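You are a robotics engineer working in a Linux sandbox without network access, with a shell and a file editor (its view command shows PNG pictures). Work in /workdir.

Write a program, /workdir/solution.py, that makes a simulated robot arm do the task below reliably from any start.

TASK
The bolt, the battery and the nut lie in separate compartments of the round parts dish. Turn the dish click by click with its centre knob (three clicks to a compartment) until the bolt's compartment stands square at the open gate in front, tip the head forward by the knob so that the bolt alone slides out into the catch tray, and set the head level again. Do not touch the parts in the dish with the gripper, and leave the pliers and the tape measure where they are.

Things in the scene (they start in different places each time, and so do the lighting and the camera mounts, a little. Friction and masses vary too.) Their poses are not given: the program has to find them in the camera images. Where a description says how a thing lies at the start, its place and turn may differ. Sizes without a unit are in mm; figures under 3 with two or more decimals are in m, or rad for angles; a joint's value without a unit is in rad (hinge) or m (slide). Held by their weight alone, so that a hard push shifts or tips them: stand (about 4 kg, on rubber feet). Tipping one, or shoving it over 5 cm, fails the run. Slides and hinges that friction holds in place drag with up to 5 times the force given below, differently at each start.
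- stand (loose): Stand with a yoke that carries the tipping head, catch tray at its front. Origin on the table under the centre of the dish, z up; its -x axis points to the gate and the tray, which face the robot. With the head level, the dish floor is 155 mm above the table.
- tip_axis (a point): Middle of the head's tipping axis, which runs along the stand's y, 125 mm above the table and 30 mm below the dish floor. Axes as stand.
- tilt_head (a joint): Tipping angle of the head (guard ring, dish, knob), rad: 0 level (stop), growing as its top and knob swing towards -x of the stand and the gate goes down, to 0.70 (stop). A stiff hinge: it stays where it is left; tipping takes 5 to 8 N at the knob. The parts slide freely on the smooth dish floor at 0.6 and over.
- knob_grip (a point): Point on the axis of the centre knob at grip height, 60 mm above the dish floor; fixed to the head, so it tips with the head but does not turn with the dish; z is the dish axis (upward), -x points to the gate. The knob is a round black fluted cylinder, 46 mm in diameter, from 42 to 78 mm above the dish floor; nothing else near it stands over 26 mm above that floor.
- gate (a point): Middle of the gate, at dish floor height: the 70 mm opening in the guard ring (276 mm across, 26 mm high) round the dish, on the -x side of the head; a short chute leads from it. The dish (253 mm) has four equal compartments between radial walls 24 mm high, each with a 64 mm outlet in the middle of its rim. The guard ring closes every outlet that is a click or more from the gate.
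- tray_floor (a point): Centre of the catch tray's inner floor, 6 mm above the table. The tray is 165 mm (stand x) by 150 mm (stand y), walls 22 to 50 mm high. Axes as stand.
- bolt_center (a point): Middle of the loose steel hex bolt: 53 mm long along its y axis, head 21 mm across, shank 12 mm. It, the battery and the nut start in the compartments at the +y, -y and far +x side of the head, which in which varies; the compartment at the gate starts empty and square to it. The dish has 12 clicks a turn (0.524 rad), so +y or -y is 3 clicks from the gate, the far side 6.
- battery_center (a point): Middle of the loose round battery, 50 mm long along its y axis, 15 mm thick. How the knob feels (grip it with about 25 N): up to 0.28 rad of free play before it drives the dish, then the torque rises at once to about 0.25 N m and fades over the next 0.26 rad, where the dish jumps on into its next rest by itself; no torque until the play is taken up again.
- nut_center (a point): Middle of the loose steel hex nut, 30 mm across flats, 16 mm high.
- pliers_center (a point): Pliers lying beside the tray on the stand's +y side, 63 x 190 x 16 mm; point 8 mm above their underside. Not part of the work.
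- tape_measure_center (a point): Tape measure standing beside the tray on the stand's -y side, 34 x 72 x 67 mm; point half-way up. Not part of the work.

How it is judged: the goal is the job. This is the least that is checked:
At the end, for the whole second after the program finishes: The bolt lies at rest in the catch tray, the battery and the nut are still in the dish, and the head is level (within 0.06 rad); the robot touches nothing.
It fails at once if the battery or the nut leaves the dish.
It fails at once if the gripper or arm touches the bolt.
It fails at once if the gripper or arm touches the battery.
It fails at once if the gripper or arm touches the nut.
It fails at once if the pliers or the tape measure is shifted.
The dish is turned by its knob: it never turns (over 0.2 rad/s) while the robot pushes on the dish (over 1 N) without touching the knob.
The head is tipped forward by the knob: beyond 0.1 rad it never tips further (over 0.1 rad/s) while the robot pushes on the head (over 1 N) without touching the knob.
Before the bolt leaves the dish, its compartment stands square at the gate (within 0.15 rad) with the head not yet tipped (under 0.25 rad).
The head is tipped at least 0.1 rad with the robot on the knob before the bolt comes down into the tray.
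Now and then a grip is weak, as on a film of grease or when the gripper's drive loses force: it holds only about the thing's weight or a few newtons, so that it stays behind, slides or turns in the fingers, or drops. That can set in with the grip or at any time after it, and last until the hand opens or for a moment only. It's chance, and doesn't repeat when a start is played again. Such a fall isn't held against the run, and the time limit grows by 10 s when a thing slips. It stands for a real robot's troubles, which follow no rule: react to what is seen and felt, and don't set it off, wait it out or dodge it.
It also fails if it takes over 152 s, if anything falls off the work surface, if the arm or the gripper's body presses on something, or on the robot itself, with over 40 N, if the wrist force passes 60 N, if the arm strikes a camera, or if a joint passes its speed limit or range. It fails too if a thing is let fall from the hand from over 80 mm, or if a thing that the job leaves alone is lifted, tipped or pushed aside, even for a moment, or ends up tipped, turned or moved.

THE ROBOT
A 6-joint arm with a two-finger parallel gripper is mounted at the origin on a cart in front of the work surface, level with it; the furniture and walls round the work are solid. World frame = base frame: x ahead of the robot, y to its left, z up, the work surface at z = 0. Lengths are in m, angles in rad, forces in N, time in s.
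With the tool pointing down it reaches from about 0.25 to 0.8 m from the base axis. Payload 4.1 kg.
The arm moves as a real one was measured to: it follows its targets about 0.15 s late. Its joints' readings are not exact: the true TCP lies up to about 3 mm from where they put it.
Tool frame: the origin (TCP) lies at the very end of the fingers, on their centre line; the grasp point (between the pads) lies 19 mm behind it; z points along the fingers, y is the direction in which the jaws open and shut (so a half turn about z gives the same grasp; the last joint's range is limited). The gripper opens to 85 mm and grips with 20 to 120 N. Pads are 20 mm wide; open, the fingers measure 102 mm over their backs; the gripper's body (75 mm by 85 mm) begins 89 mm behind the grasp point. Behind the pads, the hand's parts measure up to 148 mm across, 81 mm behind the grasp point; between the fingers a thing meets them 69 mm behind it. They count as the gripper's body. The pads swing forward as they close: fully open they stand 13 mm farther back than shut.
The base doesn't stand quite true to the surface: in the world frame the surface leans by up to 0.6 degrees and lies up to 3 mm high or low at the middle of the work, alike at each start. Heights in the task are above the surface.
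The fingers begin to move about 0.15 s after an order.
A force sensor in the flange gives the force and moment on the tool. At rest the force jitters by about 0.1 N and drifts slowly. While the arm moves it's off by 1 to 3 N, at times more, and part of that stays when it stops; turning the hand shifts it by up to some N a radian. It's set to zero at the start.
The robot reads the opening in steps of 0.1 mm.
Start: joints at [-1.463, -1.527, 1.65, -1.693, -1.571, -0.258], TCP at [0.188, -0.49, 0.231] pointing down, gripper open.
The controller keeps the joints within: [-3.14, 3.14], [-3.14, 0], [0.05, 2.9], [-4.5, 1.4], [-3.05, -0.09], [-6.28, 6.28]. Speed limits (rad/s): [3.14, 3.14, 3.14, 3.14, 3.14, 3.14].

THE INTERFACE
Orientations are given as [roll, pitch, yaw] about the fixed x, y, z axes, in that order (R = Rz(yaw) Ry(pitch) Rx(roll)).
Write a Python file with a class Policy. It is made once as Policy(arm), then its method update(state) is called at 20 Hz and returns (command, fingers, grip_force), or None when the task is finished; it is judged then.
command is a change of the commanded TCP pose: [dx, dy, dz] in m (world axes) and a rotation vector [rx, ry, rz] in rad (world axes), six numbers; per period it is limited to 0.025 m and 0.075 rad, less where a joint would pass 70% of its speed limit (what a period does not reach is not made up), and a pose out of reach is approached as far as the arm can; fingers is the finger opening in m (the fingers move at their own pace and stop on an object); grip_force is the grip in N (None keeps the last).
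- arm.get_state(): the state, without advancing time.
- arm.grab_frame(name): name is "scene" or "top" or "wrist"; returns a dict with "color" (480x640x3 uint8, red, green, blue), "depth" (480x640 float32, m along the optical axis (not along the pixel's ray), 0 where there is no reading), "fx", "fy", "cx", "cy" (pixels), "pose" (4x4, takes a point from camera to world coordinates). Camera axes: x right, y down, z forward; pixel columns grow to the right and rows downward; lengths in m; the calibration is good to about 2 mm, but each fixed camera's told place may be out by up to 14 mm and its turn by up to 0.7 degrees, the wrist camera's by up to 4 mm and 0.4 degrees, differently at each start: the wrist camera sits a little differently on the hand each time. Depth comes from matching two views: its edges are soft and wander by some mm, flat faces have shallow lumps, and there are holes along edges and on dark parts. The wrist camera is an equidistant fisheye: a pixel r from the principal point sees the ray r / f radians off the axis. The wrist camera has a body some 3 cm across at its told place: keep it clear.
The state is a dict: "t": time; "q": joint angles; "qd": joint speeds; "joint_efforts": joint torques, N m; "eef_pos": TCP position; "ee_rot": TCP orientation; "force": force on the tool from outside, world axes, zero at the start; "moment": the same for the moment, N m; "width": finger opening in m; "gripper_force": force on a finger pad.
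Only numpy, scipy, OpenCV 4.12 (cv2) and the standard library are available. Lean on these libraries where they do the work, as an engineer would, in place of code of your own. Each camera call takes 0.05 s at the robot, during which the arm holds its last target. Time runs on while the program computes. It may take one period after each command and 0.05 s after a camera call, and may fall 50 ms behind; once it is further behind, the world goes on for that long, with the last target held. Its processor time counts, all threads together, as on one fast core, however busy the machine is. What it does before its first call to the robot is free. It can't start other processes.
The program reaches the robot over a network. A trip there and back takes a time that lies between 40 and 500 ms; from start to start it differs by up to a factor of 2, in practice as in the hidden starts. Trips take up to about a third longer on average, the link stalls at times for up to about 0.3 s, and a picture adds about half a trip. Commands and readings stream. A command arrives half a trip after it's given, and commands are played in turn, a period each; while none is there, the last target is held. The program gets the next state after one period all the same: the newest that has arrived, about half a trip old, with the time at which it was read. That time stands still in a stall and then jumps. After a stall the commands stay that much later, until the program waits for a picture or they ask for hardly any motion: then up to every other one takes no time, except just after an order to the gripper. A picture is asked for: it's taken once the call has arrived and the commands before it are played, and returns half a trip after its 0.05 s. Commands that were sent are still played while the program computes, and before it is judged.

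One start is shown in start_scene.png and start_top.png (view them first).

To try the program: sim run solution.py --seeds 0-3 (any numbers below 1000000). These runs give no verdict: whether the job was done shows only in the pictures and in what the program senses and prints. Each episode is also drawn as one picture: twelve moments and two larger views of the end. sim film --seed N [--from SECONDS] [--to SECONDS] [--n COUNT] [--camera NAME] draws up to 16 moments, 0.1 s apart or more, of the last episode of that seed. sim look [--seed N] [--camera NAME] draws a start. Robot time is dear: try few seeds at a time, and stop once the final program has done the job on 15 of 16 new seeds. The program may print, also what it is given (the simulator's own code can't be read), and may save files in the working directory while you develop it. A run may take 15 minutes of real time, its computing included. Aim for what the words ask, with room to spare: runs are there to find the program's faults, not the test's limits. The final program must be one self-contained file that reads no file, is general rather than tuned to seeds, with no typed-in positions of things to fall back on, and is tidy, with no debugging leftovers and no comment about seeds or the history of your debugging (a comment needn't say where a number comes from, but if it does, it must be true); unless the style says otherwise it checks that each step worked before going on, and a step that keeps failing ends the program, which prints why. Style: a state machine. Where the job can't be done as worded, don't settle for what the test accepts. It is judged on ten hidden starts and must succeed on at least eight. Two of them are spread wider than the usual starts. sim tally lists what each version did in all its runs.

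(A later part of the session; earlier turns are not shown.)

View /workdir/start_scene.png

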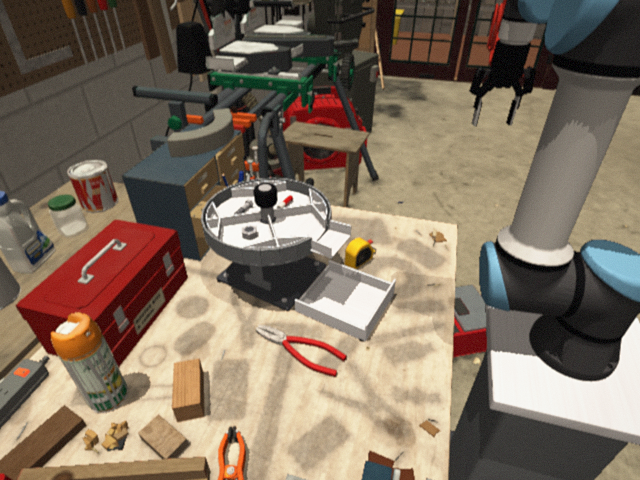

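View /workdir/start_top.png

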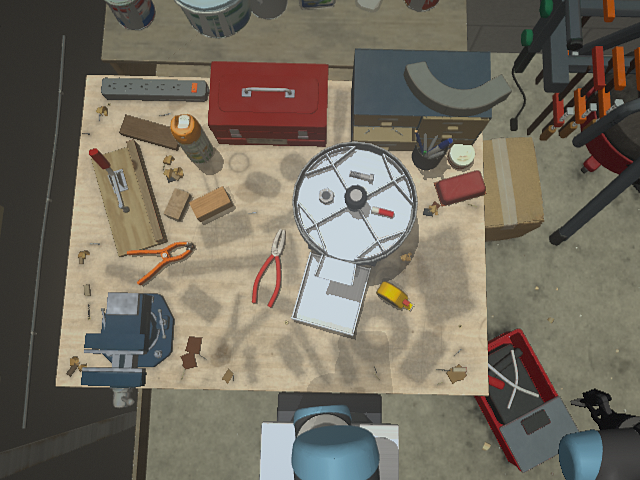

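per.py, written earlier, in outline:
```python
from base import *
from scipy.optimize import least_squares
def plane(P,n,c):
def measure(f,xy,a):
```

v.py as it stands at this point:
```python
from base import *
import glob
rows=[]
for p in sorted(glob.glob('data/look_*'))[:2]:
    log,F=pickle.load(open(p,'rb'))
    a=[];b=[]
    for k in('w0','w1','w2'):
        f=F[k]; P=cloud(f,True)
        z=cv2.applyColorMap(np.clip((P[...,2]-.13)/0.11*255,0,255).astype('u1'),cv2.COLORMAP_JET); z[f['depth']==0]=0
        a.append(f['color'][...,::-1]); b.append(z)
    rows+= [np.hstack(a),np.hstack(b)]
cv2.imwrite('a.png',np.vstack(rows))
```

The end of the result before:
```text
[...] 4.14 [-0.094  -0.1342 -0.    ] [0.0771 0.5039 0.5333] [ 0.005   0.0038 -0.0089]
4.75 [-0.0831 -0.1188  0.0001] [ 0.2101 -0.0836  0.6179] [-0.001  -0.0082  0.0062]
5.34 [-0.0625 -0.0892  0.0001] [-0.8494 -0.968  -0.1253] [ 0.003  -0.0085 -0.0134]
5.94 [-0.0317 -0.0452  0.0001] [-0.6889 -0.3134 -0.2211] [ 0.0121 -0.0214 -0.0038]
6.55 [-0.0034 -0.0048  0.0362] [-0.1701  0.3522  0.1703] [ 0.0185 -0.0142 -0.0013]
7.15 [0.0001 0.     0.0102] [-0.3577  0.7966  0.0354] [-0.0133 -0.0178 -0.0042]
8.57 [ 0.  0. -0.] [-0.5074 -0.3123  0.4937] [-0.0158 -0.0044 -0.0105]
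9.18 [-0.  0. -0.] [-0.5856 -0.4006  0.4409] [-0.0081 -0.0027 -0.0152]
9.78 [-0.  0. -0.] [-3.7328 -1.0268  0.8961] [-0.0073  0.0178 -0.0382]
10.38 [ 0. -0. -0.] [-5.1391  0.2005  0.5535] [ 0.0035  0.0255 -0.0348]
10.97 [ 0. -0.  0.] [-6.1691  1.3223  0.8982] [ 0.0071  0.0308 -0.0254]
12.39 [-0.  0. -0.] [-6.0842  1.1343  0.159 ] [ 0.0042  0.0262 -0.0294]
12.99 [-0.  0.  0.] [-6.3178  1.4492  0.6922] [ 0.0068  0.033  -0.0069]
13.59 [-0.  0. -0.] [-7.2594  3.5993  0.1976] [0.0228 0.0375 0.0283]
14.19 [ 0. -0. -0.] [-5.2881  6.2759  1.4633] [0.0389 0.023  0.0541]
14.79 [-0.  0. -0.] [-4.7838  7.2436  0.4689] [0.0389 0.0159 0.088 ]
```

```bash
cd /workdir; cat > v.py <<'E'
from per import *
import glob
ims=[]
for p in sorted(glob.glob('data/look_*'))[:2]:
    log,F=pickle.load(open(p,'rb')); xy,a=F['coarse']
    H=np.zeros((1000,900),np.float32)-1
    for k in('w0','w1','w2'):
        m=measure(F[k],xy,a); n=m['n']; x=np.array([np.cos(m['wall']),np.sin(m['wall']),0]); x-=n*(x@n); R=np.c_[x,np.cross(n,x),n]
        P=(cloud(F[k],True)[F[k]['depth']>0]-np.r_[m['cross'],m['z']])@R
        P=P[(P[:,2]<.09)]
        i=((0.15-P[:,0])*2000).astype(int); j=((.225-P[:,1])*2000).astype(int); ok=(i>=0)&(i<999)&(j>=0)&(j<899)
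        for di in(0,1):
          for dj in (0,1): np.maximum.at(H,(i[ok]+di,j[ok]+dj),P[ok,2].astype('f4'))
    H2=np.where(H<-.08,H+.155,H)
    z=cv2.applyColorMap(np.clip((H2+.01)/0.05*255,0,255).astype('u1'),cv2.COLORMAP_JET); z[H==-1]=0
    for g in range(0,1000,100): z[g,::4]=255; z[::4,min(g+50,899)]=255
    ims.append(z)
cv2.imwrite('a.png',np.hstack(ims))
f=F['scene']; cv2.imwrite('b.png',cv2.resize(f['color'][130:370,160:440,::-1],None,fx=4,fy=4,interpolation=cv2.INTER_CUBIC))
E
python3 v.py
```

View /workdir/a.png

View /workdir/b.png

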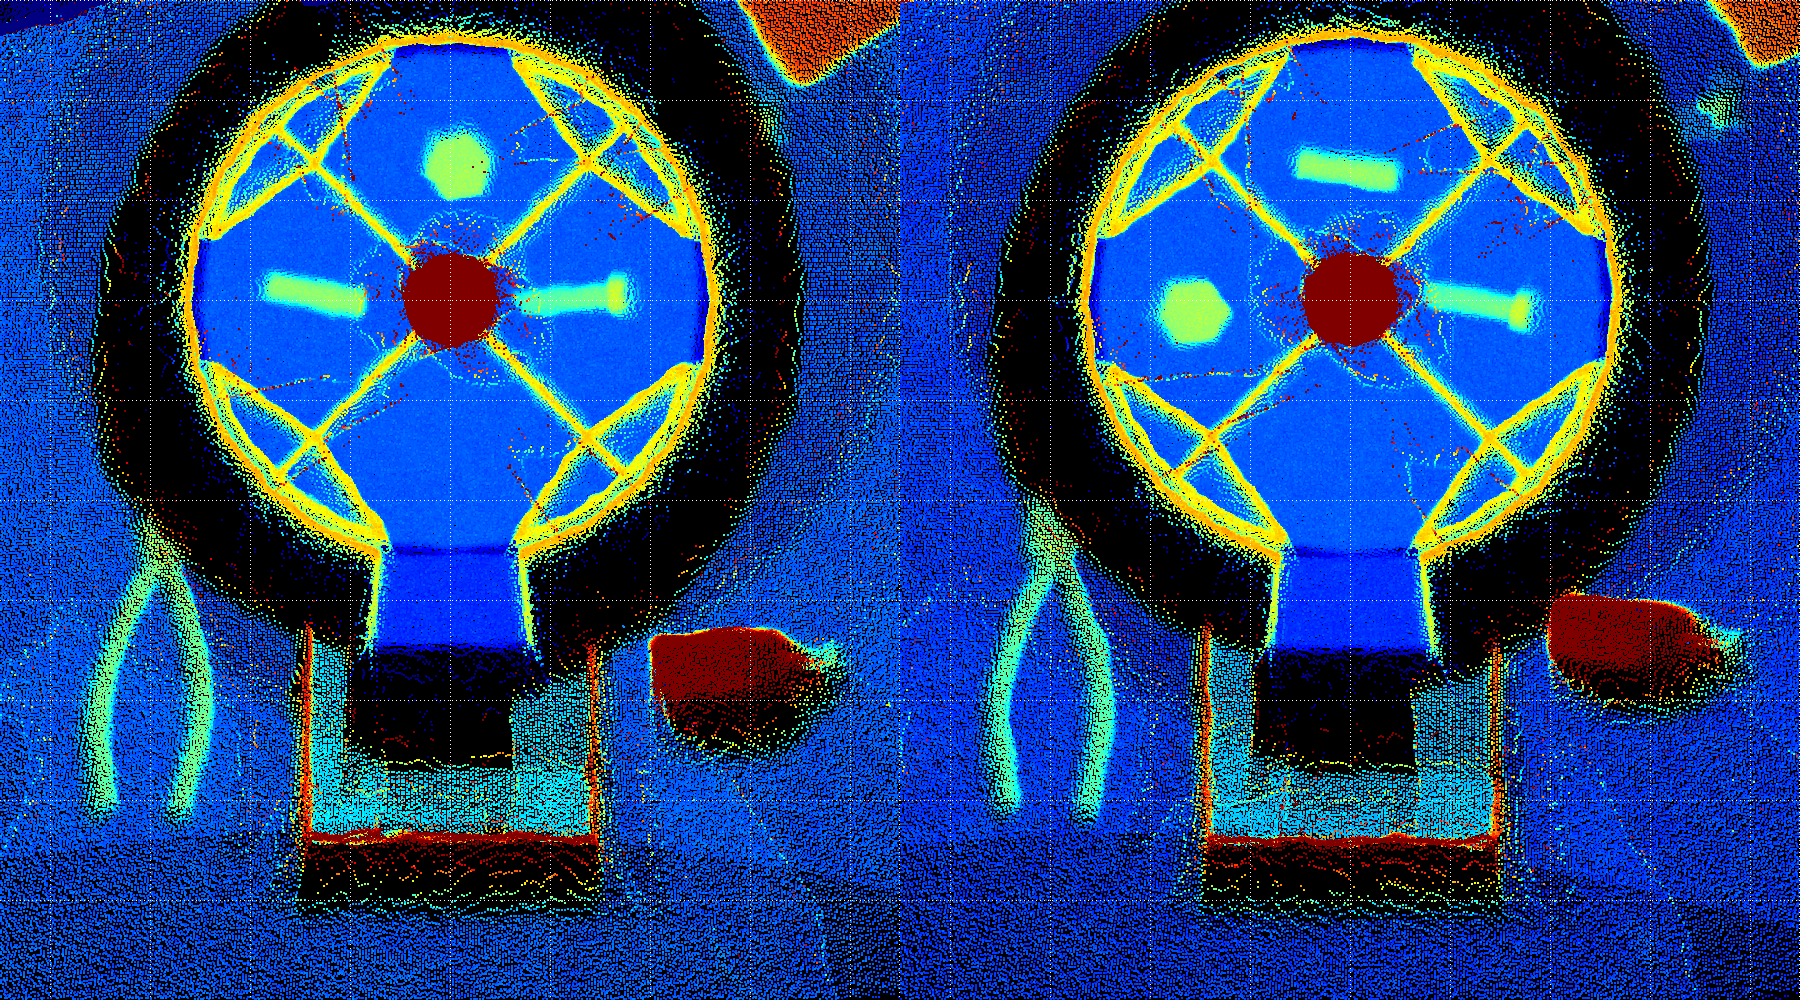

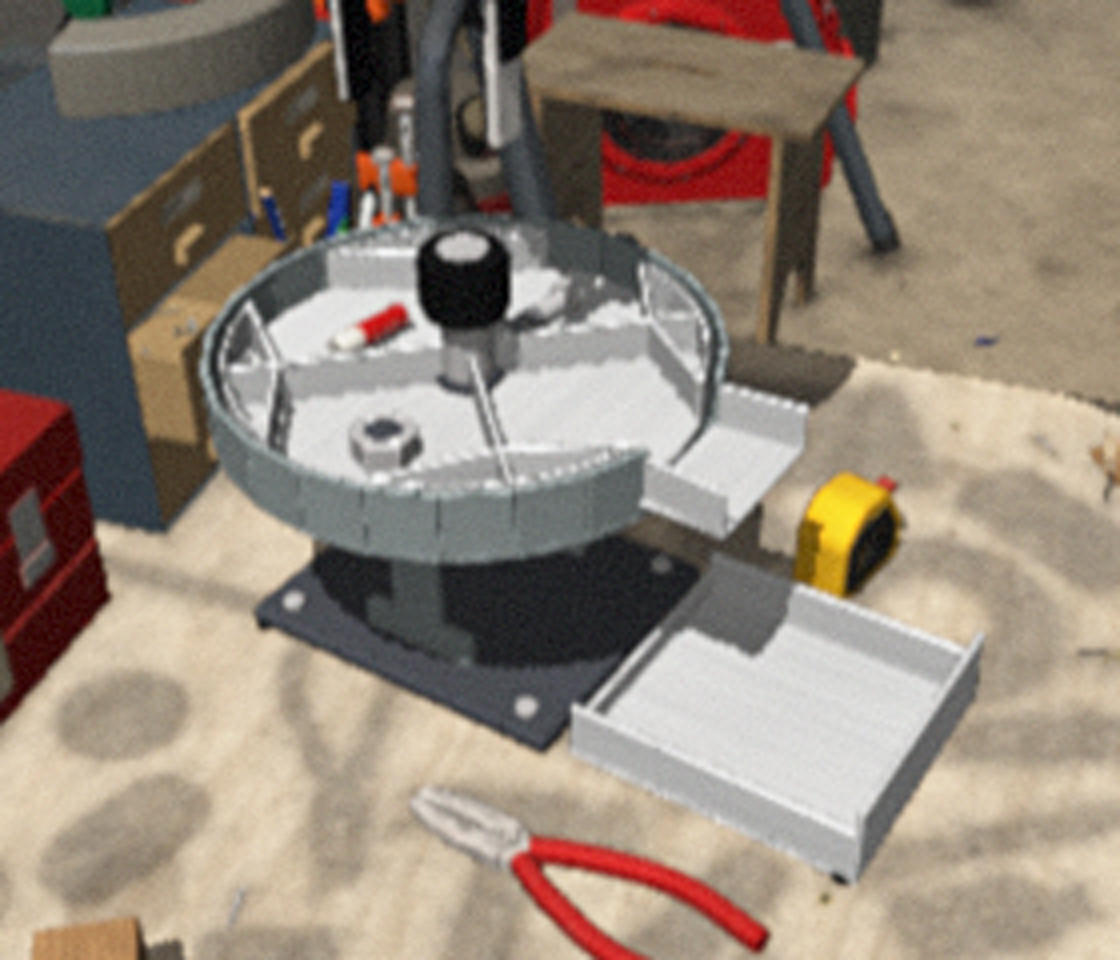

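```bash
cd /workdir; cat > solution.py <<'E'
"""Dispense the bolt from the parts dish: turn it to the gate, tip the head, level it again.

The program is a state machine. Every state is a generator that yields once per control
period and returns the next state. After each action on the knob the hand lets go and the
wrist camera looks at the head; DECIDE picks the next action from what is seen, so an
action that fell short (a slipping grip, say) is taken up again from where it got to.

Frames: the stand frame has its origin on the tipping axis, -x towards the gate and z up.
The head frame has the same axes when level, and its origin in the middle of the dish floor.
"""
from dataclasses import dataclass
from enum import Enum, auto

import cv2
import numpy as np
from scipy.optimize import least_squares
from scipy.spatial.transform import Rotation

DT = 0.05
QUARTER = np.pi / 2
CLICK = np.pi / 6

# The dispenser (m).
FLOOR_HEIGHT = 0.155            # dish floor above the table
FLOOR_OVER_AXIS = 0.030
KNOB_TOP = 0.078                # above the dish floor
KNOB_DIAMETER = 0.046
FUNNEL_NORMAL = (0.569, 0.822)  # the slanted walls that lead to a compartment's outlet
FUNNEL_OFFSET = 0.0946
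CHUTE_END = 0.175
TRAY_X = (-0.270, -0.105)
TRAY_HALF_WIDTH = 0.075
TRAY_FLOOR = 0.006              # above the table

# The hand: TCP heights above the dish floor (m), openings (m) and grips (N).
GRIP_HEIGHT = 0.043
LOOK_HEIGHT = 0.135
TRAVEL_HEIGHT = 0.175
OPEN = 0.085
TURN_GRIP = 25.0
TIP_GRIP = 40.0

TIP_ANGLE = 0.65
LEVEL_TOLERANCE = 0.03
SQUARE_TOLERANCE = 0.08
MAX_TRIES = 4

CELL = 0.002                    # grid of the height maps (m)
MIN_PART_AREA = 1.2e-4          # m^2


class State(Enum):
    LOCATE = auto()
    SURVEY = auto()
    DECIDE = auto()
    TURN = auto()
    TIP = auto()
    LEVEL = auto()
    RELEASE = auto()
    INSPECT = auto()
    CHECK_TRAY = auto()
    DONE = auto()
    FAILED = auto()


class Fault(Exception):
    """A step cannot be completed; the message says why."""


def wrap(angle, period=2 * np.pi):
    return (angle + period / 2) % period - period / 2


def about(axis, angle):
    return Rotation.from_euler(axis, angle)


def frame_from(up, ahead):
    """The rotation whose z axis is `up` and whose x axis is nearest to `ahead`."""
    return Rotation.align_vectors([up, ahead], [[0, 0, 1], [1, 0, 0]], weights=[np.inf, 1])[0]


# ---------------------------------------------------------------- perception

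def point_cloud(frame, fisheye):
    """World points and colours of the pixels that have a depth."""
    row, col = np.nonzero(frame["depth"] > 0)
    x, y = (col - frame["cx"]) / frame["fx"], (row - frame["cy"]) / frame["fy"]
    if fisheye:
        r = np.maximum(np.hypot(x, y), 1e-9)
        x, y = x * np.tan(r) / r, y * np.tan(r) / r
    points = np.c_[x, y, np.ones_like(x)] * frame["depth"][row, col, None]
    return points @ frame["pose"][:3, :3].T + frame["pose"][:3, 3], frame["color"][row, col]


def radius(points):
    return np.hypot(points[:, 0], points[:, 1])


def find_stand(frame):
    """Rough centre (x, y) and yaw of the stand in a picture from the top camera."""
    points, _ = point_cloud(frame, fisheye=False)
    cell, corner, shape = 0.005, np.array([0.2, -0.6]), (160, 240)
    index = np.floor((points[:, :2] - corner) / cell).astype(int)
    inside = ((index >= 0) & (index < shape)).all(axis=1)
    height = np.zeros(shape)
    np.maximum.at(height, tuple(index[inside].T), points[inside, 2])
    r = np.hypot(*np.mgrid[-34:35, -34:35]) * cell

    def share(mask, kernel):
        return cv2.filter2D(mask.astype(np.float32), -1, kernel / kernel.sum(),
                            borderType=cv2.BORDER_CONSTANT)

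    # A free-standing disc at dish height with a knob in the middle.
    dish = abs(height - FLOOR_HEIGHT - 0.008) < 0.038
    knob = abs(height - FLOOR_HEIGHT - KNOB_TOP) < 0.028
    score = (share(dish, (r > 0.035) & (r < 0.13)) + share(knob, r < 0.02)
             - share(dish, (r > 0.145) & (r < 0.17)))
    if score.max() < 1.3:
        return None
    centre = corner + (np.array(np.unravel_index(score.argmax(), shape)) + 0.5) * cell

    local = points - [*centre, FLOOR_HEIGHT]
    chute = local[(abs(radius(local) - 0.17) < 0.02) & (abs(local[:, 2]) < 0.04)
                  & (local[:, 0] < -0.07)]
    if len(chute) < 80:
        return None
    return centre, np.median(np.arctan2(-chute[:, 1], -chute[:, 0]))


def fit_floor(points):
    """Upward normal and a point of the plane that holds most of the points."""
    points = points[::max(1, len(points) // 6000)]
    trios = points[np.random.default_rng(0).integers(len(points), size=(3, 120))]
    normals = np.cross(trios[1] - trios[0], trios[2] - trios[0])
    normals /= np.linalg.norm(normals, axis=1, keepdims=True) + 1e-15
    near = abs(points @ normals.T - (normals * trios[0]).sum(axis=1)) < 0.002
    support = near[:, (near.sum(axis=0) * (abs(normals[:, 2]) > 0.5)).argmax()]
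    for _ in range(3):
        middle = points[support].mean(axis=0)
        normal = np.linalg.eigh(np.cov(points[support].T))[1][:, 0]
        support = abs((points - middle) @ normal) < 0.002
    return normal * np.sign(normal[2]), middle


@dataclass
class Blob:
    area: float = 0.0
    thickness: float = 0.0      # diameter of the largest circle that fits inside
    centre: np.ndarray = None
    members: np.ndarray = None  # which of the given points belong to it


def largest_blob(points):
    """The largest solid patch that the points cover, seen along z; specks are ignored."""
    if len(points) < 20:
        return Blob()
    corner = points[:, :2].min(axis=0) - 4 * CELL
    index = ((points[:, :2] - corner) / CELL).astype(int)
    mask = np.zeros(index.max(axis=0) + 5, np.uint8)
    mask[tuple(index.T)] = 1
    mask = cv2.morphologyEx(cv2.medianBlur(mask, 3), cv2.MORPH_OPEN, np.ones((3, 3), np.uint8))
    count, labels, stats, centres = cv2.connectedComponentsWithStats(mask, connectivity=4)
    if count < 2:
        return Blob()
    best = 1 + stats[1:, cv2.CC_STAT_AREA].argmax()
    patch = cv2.morphologyEx(np.uint8(labels == best), cv2.MORPH_CLOSE, np.ones((5, 5), np.uint8))
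    return Blob(area=patch.sum() * CELL ** 2,
                thickness=2 * CELL * cv2.distanceTransform(patch, cv2.DIST_L2, 5).max(),
                centre=corner + (np.argwhere(patch).mean(axis=0) + 0.5) * CELL,
                members=patch[tuple(index.T)] > 0)


def fit_walls(points):
    """Centre and turn (modulo a quarter) of the cross of radial walls, in the head frame."""
    r = radius(points)
    tops = points[(r > 0.03) & (r < 0.09) & (abs(points[:, 2] - 0.022) < 0.008), :2]

    def offsets(cross, xy):
        c, s = np.cos(cross[2] + QUARTER / 2), np.sin(cross[2] + QUARTER / 2)
        along, across = (xy - cross[:2]) @ [c, s], (xy - cross[:2]) @ [-s, c]
        return np.where(abs(along) < abs(across), along, across)

    guesses = [np.array([0, 0, turn]) for turn in np.arange(-0.8, 0.8, 0.02)]
    guess = max(guesses, key=lambda cross: (abs(offsets(cross, tops)) < 0.003).sum())
    tops = tops[abs(offsets(guess, tops)) < 0.005]
    if len(tops) < 150:
        return None
    cross = least_squares(offsets, guess, args=(tops,), loss="soft_l1", f_scale=0.002).x
    return cross[:2], wrap(cross[2], QUARTER)


@dataclass
class Content:
    """What is seen in one compartment."""
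    area: float
    thickness: float
    red: float                  # share of red pixels

    @property
    def filled(self):
        return self.area > MIN_PART_AREA


def read_compartment(points, colours, direction):
    """The part in the compartment that opens towards `direction` of the head frame."""
    local = about("z", -direction).apply(points)
    out, side, height = local[:, 0], abs(local[:, 1]), local[:, 2]
    margin = 0.006
    chosen = ((side < out - margin * np.sqrt(2)) & (radius(local) > 0.026) & (out < 0.124)
              & (np.c_[out, side] @ FUNNEL_NORMAL < FUNNEL_OFFSET - margin)
              & (height > 0.007) & (height < 0.026))
    blob = largest_blob(local[chosen])
    if not blob.area:
        return Content(0.0, 0.0, 0.0)
    red, green, blue = colours[chosen][blob.members].astype(float).T
    return Content(blob.area, blob.thickness, np.mean(red > 1.5 * np.maximum(green, blue) + 5))


@dataclass
class HeadView:
    """The head as the wrist camera sees it."""
    centre: np.ndarray          # middle of the dish floor, world
    normal: np.ndarray          # dish axis, world
    turn: float                 # how far the nearest compartment is past the gate, rad
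    contents: list              # that compartment and the following ones, anticlockwise
    chute_filled: bool


def read_head(frame, centre, rotation):
    """Measure the head, expected near the given pose. None if it cannot be made out."""
    points, colours = point_cloud(frame, fisheye=True)
    near = np.linalg.norm(points - centre, axis=1) < 0.22
    points, colours = points[near], colours[near]
    local = rotation.inv().apply(points - centre)
    on_dish = (radius(local) < 0.11) & (abs(local[:, 2]) < 0.06)
    if on_dish.sum() < 3000:
        return None
    normal, middle = fit_floor(points[on_dish])
    rotation = frame_from(normal, rotation.apply([1, 0, 0]))
    centre = centre - normal * ((centre - middle) @ normal)
    local = rotation.inv().apply(points - centre)

    knob = largest_blob(local[(radius(local) < 0.08) & (abs(local[:, 2] - KNOB_TOP) < 0.006)])
    if not 0.6 < knob.area / (np.pi * KNOB_DIAMETER ** 2 / 4) < 1.5:
        return None
    walls = fit_walls(local - [*knob.centre, 0])
    if walls is None:
        return None
    shift = np.array([*(knob.centre + walls[0] / 2), 0])
    local -= shift

    raised = (local[:, 2] > 0.002) & (local[:, 2] < 0.03)
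    local, colours = local[raised], colours[raised]
    contents = [read_compartment(local, colours, np.pi + walls[1] + i * QUARTER) for i in range(4)]
    on_chute = ((local[:, 0] < -0.115) & (local[:, 0] > -CHUTE_END) & (abs(local[:, 1]) < 0.027)
                & (local[:, 2] > 0.004))
    return HeadView(centre + rotation.apply(shift), normal, walls[1], contents,
                    largest_blob(local[on_chute]).area > MIN_PART_AREA)


def name_parts(contents):
    """Indices of the compartments with the bolt, the battery and the nut. None if unclear."""
    filled = sorted(range(4), key=lambda i: contents[i].area)[1:]
    battery = max(filled, key=lambda i: contents[i].red)
    bolt, nut = sorted(set(filled) - {battery}, key=lambda i: contents[i].thickness)
    if (all(contents[i].filled for i in filled) and contents[battery].red > 0.15
            and contents[nut].thickness > 1.2 * contents[bolt].thickness):
        return bolt, battery, nut
    return None


def tray_holds_part(frame, axis, rotation):
    points, _ = point_cloud(frame, fisheye=True)
    local = rotation.inv().apply(points - axis) + [0, 0, FLOOR_HEIGHT - FLOOR_OVER_AXIS - TRAY_FLOOR]
    margin = 0.007
    inside = local[(local[:, 0] > TRAY_X[0] + margin) & (local[:, 0] < TRAY_X[1] - margin)
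                   & (abs(local[:, 1]) < TRAY_HALF_WIDTH - margin) & (abs(local[:, 2]) < 0.03)]
    if len(inside) < 1000:
        return False
    normal, middle = fit_floor(inside)
    return largest_blob(inside[(inside - middle) @ normal > 0.006]).area > MIN_PART_AREA


# ---------------------------------------------------------------- the state machine

class Policy:
    def __init__(self, arm):
        self.arm = arm
        self.sensed = arm.get_state()
        self.position = np.array(self.sensed["eef_pos"])        # commanded TCP pose
        self.rotation = Rotation.from_euler("xyz", self.sensed["ee_rot"])
        self.opening, self.grip_force = OPEN, TURN_GRIP
        self.force_zero, self.moment_zero = np.zeros(3), np.zeros(3)

        self.axis = self.stand = None   # middle of the tipping axis, and the stand's rotation
        self.tilt = 0.0                 # the head's tipping angle
        self.spin = 0.0                 # the hand's turn about the dish axis
        self.camera_shift = np.zeros(3)  # the wrist camera's error, in the tool frame
        self.camera_lean = np.zeros(3)
        self.layout = None              # quarter turns from the bolt to the battery and the nut
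        self.view = None

        self.tries = {State.TURN: 0, State.TIP: 0, State.LEVEL: 0}
        self.state = State.LOCATE
        self.machine = self.run()

    def update(self, state):
        self.sensed = state
        position, rotation = self.position, self.rotation
        try:
            next(self.machine)
        except StopIteration:
            return None
        command = np.r_[self.position - position, (self.rotation * rotation.inv()).as_rotvec()]
        return command, self.opening, self.grip_force

    def run(self):
        handlers = {State.LOCATE: self.locate, State.SURVEY: self.survey,
                    State.DECIDE: self.decide, State.TURN: self.turn, State.TIP: self.tip,
                    State.LEVEL: self.level, State.RELEASE: self.release,
                    State.INSPECT: self.inspect, State.CHECK_TRAY: self.check_tray}
        while self.state in handlers:
            try:
                self.state = yield from handlers[self.state]()
            except Fault as fault:
                self.report(f"giving up: {fault}")
                self.state = State.FAILED
        yield from self.wait(0.3)

    def report(self, message):
        print(f"{self.sensed['t']:6.1f} s {self.state.name}: {message}")

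    # ------------------------------------------------------------ states

    def locate(self):
        """Find the stand with the top camera and bring the hand over it."""
        for _ in range(MAX_TRIES):
            found = find_stand(self.arm.grab_frame("top"))
            if found is not None:
                break
            yield
        else:
            raise Fault("the top camera does not see the dish")
        centre, yaw = found
        self.axis = np.array([*centre, FLOOR_HEIGHT - FLOOR_OVER_AXIS])
        self.stand, self.spin = about("z", yaw), -QUARTER
        position, rotation = self.hand_pose(TRAVEL_HEIGHT)
        yield from self.move(np.array([*self.position[:2], position[2]]), self.rotation)
        yield from self.move(position, rotation, speed=0.35)
        return State.SURVEY

    def survey(self):
        """Measure the stand from two opposite sides, which cancels the camera's mounting error."""
        views, hands = [], []
        yield from self.move(*self.hand_pose(LOOK_HEIGHT))
        for spin in (-QUARTER, QUARTER):
            yield from self.spin_to(spin)
            views.append((yield from self.look()))
            hands.append(self.rotation)
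        centre = (views[0].centre + views[1].centre) / 2
        normal = views[0].normal + views[1].normal
        normal /= np.linalg.norm(normal)
        self.camera_shift = hands[1].inv().apply(views[1].centre - centre)
        self.camera_lean = hands[1].inv().apply(views[1].normal - normal)

        # The dish starts square to the gate, so its walls give the stand's yaw.
        turn = (views[0].turn + views[1].turn) / 2
        self.stand = frame_from(normal, self.stand.apply([1, 0, 0])) * about("z", turn)
        self.axis = centre - FLOOR_OVER_AXIS * normal
        self.spin -= turn
        contents = [max(pair, key=lambda content: content.area)
                    for pair in zip(views[0].contents, views[1].contents)]
        parts = name_parts(contents)
        if parts is None:
            raise Fault("cannot tell the bolt, the battery and the nut apart")
        bolt, battery, nut = parts
        self.layout = ((battery - bolt) % 4, (nut - bolt) % 4)
        self.view = HeadView(centre, normal, 0.0, contents, False)
        return State.DECIDE

    def decide(self):
        """Choose the next action from the last view of the head."""
        yield
        bolt = self.bolt_compartment()
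        waiting = self.view.contents[bolt].filled or self.view.chute_filled
        square = abs(self.turn_needed()) < SQUARE_TOLERANCE
        self.report(f"bolt {'in the head' if waiting else 'out'}, its compartment "
                    f"{self.turn_needed():+.2f} rad from the gate, tilt {self.tilt:.3f} rad")
        if waiting and square and self.tries[State.TIP] < MAX_TRIES:
            action = State.TIP
        elif self.tilt > LEVEL_TOLERANCE:
            action = State.LEVEL
        elif waiting:
            action = State.TIP if square else State.TURN
        else:
            return State.CHECK_TRAY
        self.tries[action] += 1
        if self.tries[action] > MAX_TRIES:
            raise Fault(f"{action.name} did not work in {MAX_TRIES} tries")
        return action

    def turn(self):
        """Turn the knob click by click until the bolt's compartment is at the gate."""
        angle = self.turn_needed()
        sign, clicks = np.sign(angle), max(1, round(abs(angle) / CLICK))
        if not (yield from self.grip_knob(-angle / 2, TURN_GRIP)):
            return State.RELEASE
        start = self.spin
        for click in range(1, clicks + 1):
            for self.spin in ramp(self.spin, start + sign * (click * CLICK + 0.10), 0.5):
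                self.position, self.rotation = self.hand_pose(GRIP_HEIGHT)
                yield
        yield from self.wait(0.3)
        for self.spin in ramp(self.spin, self.spin - sign * 0.08, 0.5):
            self.position, self.rotation = self.hand_pose(GRIP_HEIGHT)
            yield
        return State.RELEASE

    def tip(self):
        """Tip the head until the bolt slides out, and bring it back."""
        if not (yield from self.grip_knob(np.copysign(QUARTER, self.spin), TIP_GRIP)):
            return State.RELEASE
        if (yield from self.swing(TIP_ANGLE)):
            yield from self.wait(1.5)
            self.look_in_grip()
            yield from self.swing(0.0)
        return State.RELEASE

    def look_in_grip(self):
        pass

    def level(self):
        if (yield from self.grip_knob(np.copysign(QUARTER, self.spin), TIP_GRIP)):
            yield from self.swing(0.0)
        return State.RELEASE

    def release(self):
        """Open the hand and draw it back along the knob."""
        yield from self.settle()
        self.opening = OPEN
        if not (yield from self.wait_until(lambda: self.sensed["width"] > OPEN - 0.01, 4.0)):
            raise Fault("the hand does not open")
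        yield from self.move(*self.hand_pose(LOOK_HEIGHT))
        return State.INSPECT

    def inspect(self):
        """Measure how the head and the dish stand now."""
        yield from self.spin_to(np.copysign(QUARTER, self.spin))
        self.view = yield from self.look()
        normal = self.view.normal - self.rotation.apply(self.camera_lean)
        x, _, z = self.stand.inv().apply(normal)
        self.tilt = float(np.arctan2(-x, z))
        return State.DECIDE

    def check_tray(self):
        """Look into the tray from the front."""
        position, rotation = self.hand_pose(TRAVEL_HEIGHT)
        yield from self.move(position + self.stand.apply([-0.22, 0, -0.03]), rotation)
        yield from self.settle()
        for _ in range(MAX_TRIES):
            if tray_holds_part(self.arm.grab_frame("wrist"), self.axis, self.stand):
                self.report("the bolt is in the tray and the head is level")
                return State.DONE
            yield
        raise Fault("the bolt has left the dish but is not seen in the tray")

    # ------------------------------------------------------------ the dish

    def head_pose(self):
        rotation = self.stand * about("y", -self.tilt)
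        return self.axis + rotation.apply([0, 0, FLOOR_OVER_AXIS]), rotation

    def hand_pose(self, height):
        """The TCP pose on the knob's axis, `height` above the dish floor."""
        centre, rotation = self.head_pose()
        return (centre + rotation.apply([0, 0, height]),
                rotation * about("z", self.spin) * about("x", np.pi))

    def look(self):
        yield from self.settle()
        for _ in range(MAX_TRIES):
            view = read_head(self.arm.grab_frame("wrist"), *self.head_pose())
            yield
            if view is not None:
                return view
        raise Fault("the wrist camera cannot make out the dish")

    def bolt_compartment(self):
        """The bolt's compartment in the last view, told by where the other two parts are."""
        contents = self.view.contents
        battery = max(range(4), key=lambda i: contents[i].red * contents[i].area)
        return (battery - self.layout[0]) % 4

    def turn_needed(self):
        """The dish turn that brings the bolt to the gate; the battery, which rolls, never passes it."""
        bolt = self.bolt_compartment()
        angle = wrap(-self.view.turn - bolt * QUARTER)
        if abs(angle) > np.pi - CLICK / 2:
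            return angle % (2 * np.pi) - (2 * np.pi if self.layout[0] == 1 else 0) if self.layout[0] != 1 else angle % (2 * np.pi)
        return angle

    # ------------------------------------------------------------ the knob

    def grip_knob(self, spin, force):
        """Go down over the knob and close on it. False if it is not in the hand then."""
        yield from self.move(*self.hand_pose(LOOK_HEIGHT))
        yield from self.spin_to(spin)
        yield from self.move(*self.hand_pose(GRIP_HEIGHT), speed=0.1)
        yield from self.settle()
        self.force_zero, self.moment_zero = self.sensed["force"], self.sensed["moment"]
        self.opening, self.grip_force = KNOB_DIAMETER - 0.02, force
        yield from self.wait_until(lambda: self.sensed["width"] < KNOB_DIAMETER + 0.004, 3.0)
        yield from self.wait(0.6)
        return abs(self.sensed["width"] - KNOB_DIAMETER) < 0.005

    def swing(self, tilt):
        """Carry the gripped knob round the tipping axis. False if that had to be cut short."""
        for self.tilt in ramp(self.tilt, tilt, 0.15):
            self.position, self.rotation = self.hand_pose(GRIP_HEIGHT)
            yield
            if np.linalg.norm(self.sensed["force"] - self.force_zero) > 40:
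                return False
        return True

    # ------------------------------------------------------------ motion

    def wait(self, seconds):
        for _ in range(round(seconds / DT)):
            yield

    def wait_until(self, condition, timeout):
        for _ in range(round(timeout / DT)):
            if condition():
                return True
            yield
        return False

    def settle(self):
        """Wait until the readings show the arm at rest on its target."""
        def arrived():
            actual = Rotation.from_euler("xyz", self.sensed["ee_rot"])
            return (np.linalg.norm(self.sensed["eef_pos"] - self.position) < 0.002
                    and (actual * self.rotation.inv()).magnitude() < 0.01
                    and np.abs(self.sensed["qd"]).max() < 0.02)
        return (yield from self.wait_until(arrived, 2.5))

    def move(self, position, rotation, speed=0.2):
        start, begin = self.position, self.rotation
        turn = (rotation * begin.inv()).as_rotvec()
        seconds = max(np.linalg.norm(position - start) / speed, np.linalg.norm(turn) / 0.8)
        for share in ramp(0.0, 1.0, 1 / max(seconds, 1e-3)):
            self.position = start + share * (position - start)
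            self.rotation = Rotation.from_rotvec(share * turn) * begin
            yield

    def spin_to(self, spin):
        """Turn the open hand about the knob's axis, above the knob."""
        for self.spin in ramp(self.spin, spin, 1.3):
            self.position, self.rotation = self.hand_pose(LOOK_HEIGHT)
            yield


def ramp(start, end, speed):
    """Values from `start` to `end`, one per period, eased in and out, no faster than `speed`."""
    cruise = abs(end - start) / speed / DT
    ease = int(min(10, np.ceil(np.sqrt(10 * cruise))))
    steps = np.convolve(np.ones(max(1, int(np.ceil(cruise)), ease)), np.ones(max(1, ease)))
    return start + (end - start) * np.cumsum(steps) / steps.sum()
E
python3 - <<'E'
s=open('/workdir/solution.py').read()
old=s[s.index("            return angle % (2 * np.pi) - (2"):s.index("        return angle\n\n    # ----")]
s=s.replace(old,"            return angle % (2 * np.pi) - (0 if self.layout[0] == 3 else 2 * np.pi)\n")
open('/workdir/solution.py','w').write(s)
E
cat > devtail.py <<'E'

import pickle, time
_P=Policy
class _Arm:
    def __init__(s,arm): s.a=arm; s.frames=[]; s.owner=None
    def get_state(s): return s.a.get_state()
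    def grab_frame(s,n):
        f=s.a.grab_frame(n); o=s.owner
        s.frames.append((n,o.state.name,o.sensed['t'],f,None if o.axis is None else (o.head_pose()[0],o.head_pose()[1].as_rotvec(),o.axis,o.stand.as_rotvec()))); return f
class Policy(_P):
    def __init__(s,arm):
        a=_Arm(arm); super().__init__(a); a.owner=s; s.log=[]
    def look_in_grip(s): s.arm.grab_frame('wrist'); s.arm.grab_frame('scene')
    def update(s,st):
        r=super().update(st)
        s.log.append(dict(st,state=s.state.name,tilt=s.tilt,spin=s.spin,p=s.position,R=s.rotation.as_rotvec(),f0=s.force_zero,m0=s.moment_zero,op=s.opening,stand=None if s.stand is None else s.stand.as_rotvec(),give=np.array(getattr(s,'give',np.zeros(3)))))
        if r is None:
            n='/workdir/data/run_%d.pkl'%(time.time()*1000); pickle.dump((s.log,s.arm.frames),open(n,'wb')); print(n)
        return r
E
cat > off.py <<'E'
from solution import *
import pickle,glob,time
np.set_printoptions(precision=4,suppress=True,linewidth=220)
for p in sorted(glob.glob('data/look_*')):
    log,F=pickle.load(open(p,'rb')); xy,a=find_stand(F['top']); print(xy,a)
    for k in('w0','w1','w2'):
        t=time.process_time(); v=read_head(F[k],np.r_[xy,.155],about('z',a)); t=time.process_time()-t
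        print(v.centre,v.normal,round(v.turn+a,4),[(round(c.area*1e6),round(c.thickness*1e3),round(float(c.red),2)) for c in v.contents],v.chute_filled,name_parts(v.contents),round(t,2))
print(np.diff(ramp(0,3.14,1.3)).max(),ramp(0,0,1),ramp(0,.08,.5),ramp(0,1,1000))
E
python3 off.py
```

```text
[ 0.6375 -0.0725] -0.2944127728829953
[ 0.6244 -0.0665  0.1611] [-0.0171  0.0048  0.9998] -0.2798 [(0, 0, 0.0), (760, 17, 0.0), (940, 32, 0.0), (824, 20, 0.62)] False (1, 3, 2) 0.48
[ 0.6241 -0.068   0.1612] [-0.0097  0.0112  0.9999] -0.2792 [(0, 0, 0.0), (856, 18, 0.0), (980, 34, 0.0), (744, 16, 0.66)] False (1, 3, 2) 0.36
[ 0.6223 -0.0678  0.1613] [-0.0027  0.0034  1.    ] -0.2776 [(0, 0, 0.0), (692, 17, 0.0), (908, 30, 0.0), (748, 16, 0.64)] False (1, 3, 2) 0.34
[ 0.6275 -0.0425] -0.29915625328577
[ 0.6148 -0.0379  0.1561] [-0.0091  0.0035  1.    ] -0.2402 [(0, 0, 0.0), (788, 17, 0.0), (852, 18, 0.62), (988, 32, 0.0)] False (1, 2, 3) 0.4
[ 0.6158 -0.0405  0.156 ] [-0.0108  0.0029  0.9999] -0.241 [(0, 0, 0.0), (872, 17, 0.0), (752, 16, 0.65), (976, 32, 0.0)] False (1, 2, 3) 0.48
[ 0.6134 -0.0416  0.156 ] [-0.0117  0.0052  0.9999] -0.243 [(0, 0, 0.0), (808, 17, 0.0), (724, 16, 0.63), (928, 32, 0.0)] False (1, 2, 3) 0.27
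[0.6225 0.0175] 0.07994586196338627
[0.6213 0.0263 0.1596] [-0.0151  0.0015  0.9999] 0.0602 [(0, 0, 0.0), (780, 16, 0.64), (756, 17, 0.0), (956, 31, 0.0)] False (2, 1, 3) 0.38
[0.619  0.0258 0.1595] [-0.013   0.0085  0.9999] 0.0607 [(0, 0, 0.0), (808, 16, 0.62), (824, 17, 0.0), (968, 32, 0.0)] False (2, 1, 3) 0.33
[0.6183 0.028  0.1596] [-0.0065  0.0068  1.    ] 0.0604 [(0, 0, 0.0), (868, 16, 0.56), (840, 20, 0.0), (924, 32, 0.0)] False (2, 1, 3) 0.34
[0.6375 0.1475] 0.27121366076146686
[0.6429 0.1287 0.1585] [-0.0134  0.0012  0.9999] 0.2825 [(0, 0, 0.0), (896, 32, 0.0), (840, 20, 0.61), (752, 16, 0.0)] False (3, 2, 1) 0.42
[0.6414 0.1238 0.1586] [-0.0145  0.0056  0.9999] 0.2712 [(0, 0, 0.0), (968, 32, 0.0), (816, 16, 0.62), (756, 16, 0.0)] False (3, 2, 1) 0.37
[0.6359 0.125  0.1586] [-0.01    0.0063  0.9999] 0.2712 [(0, 0, 0.0), (1076, 32, 0.0), (580, 16, 0.52), (732, 16, 0.0)] False (3, 2, 1) 0.36
0.06408163265306177 [0.] [0.0022 0.0067 0.0133 0.0222 0.0333 0.0467 0.0578 0.0667 0.0733 0.0778 0.08  ] [1.]
```

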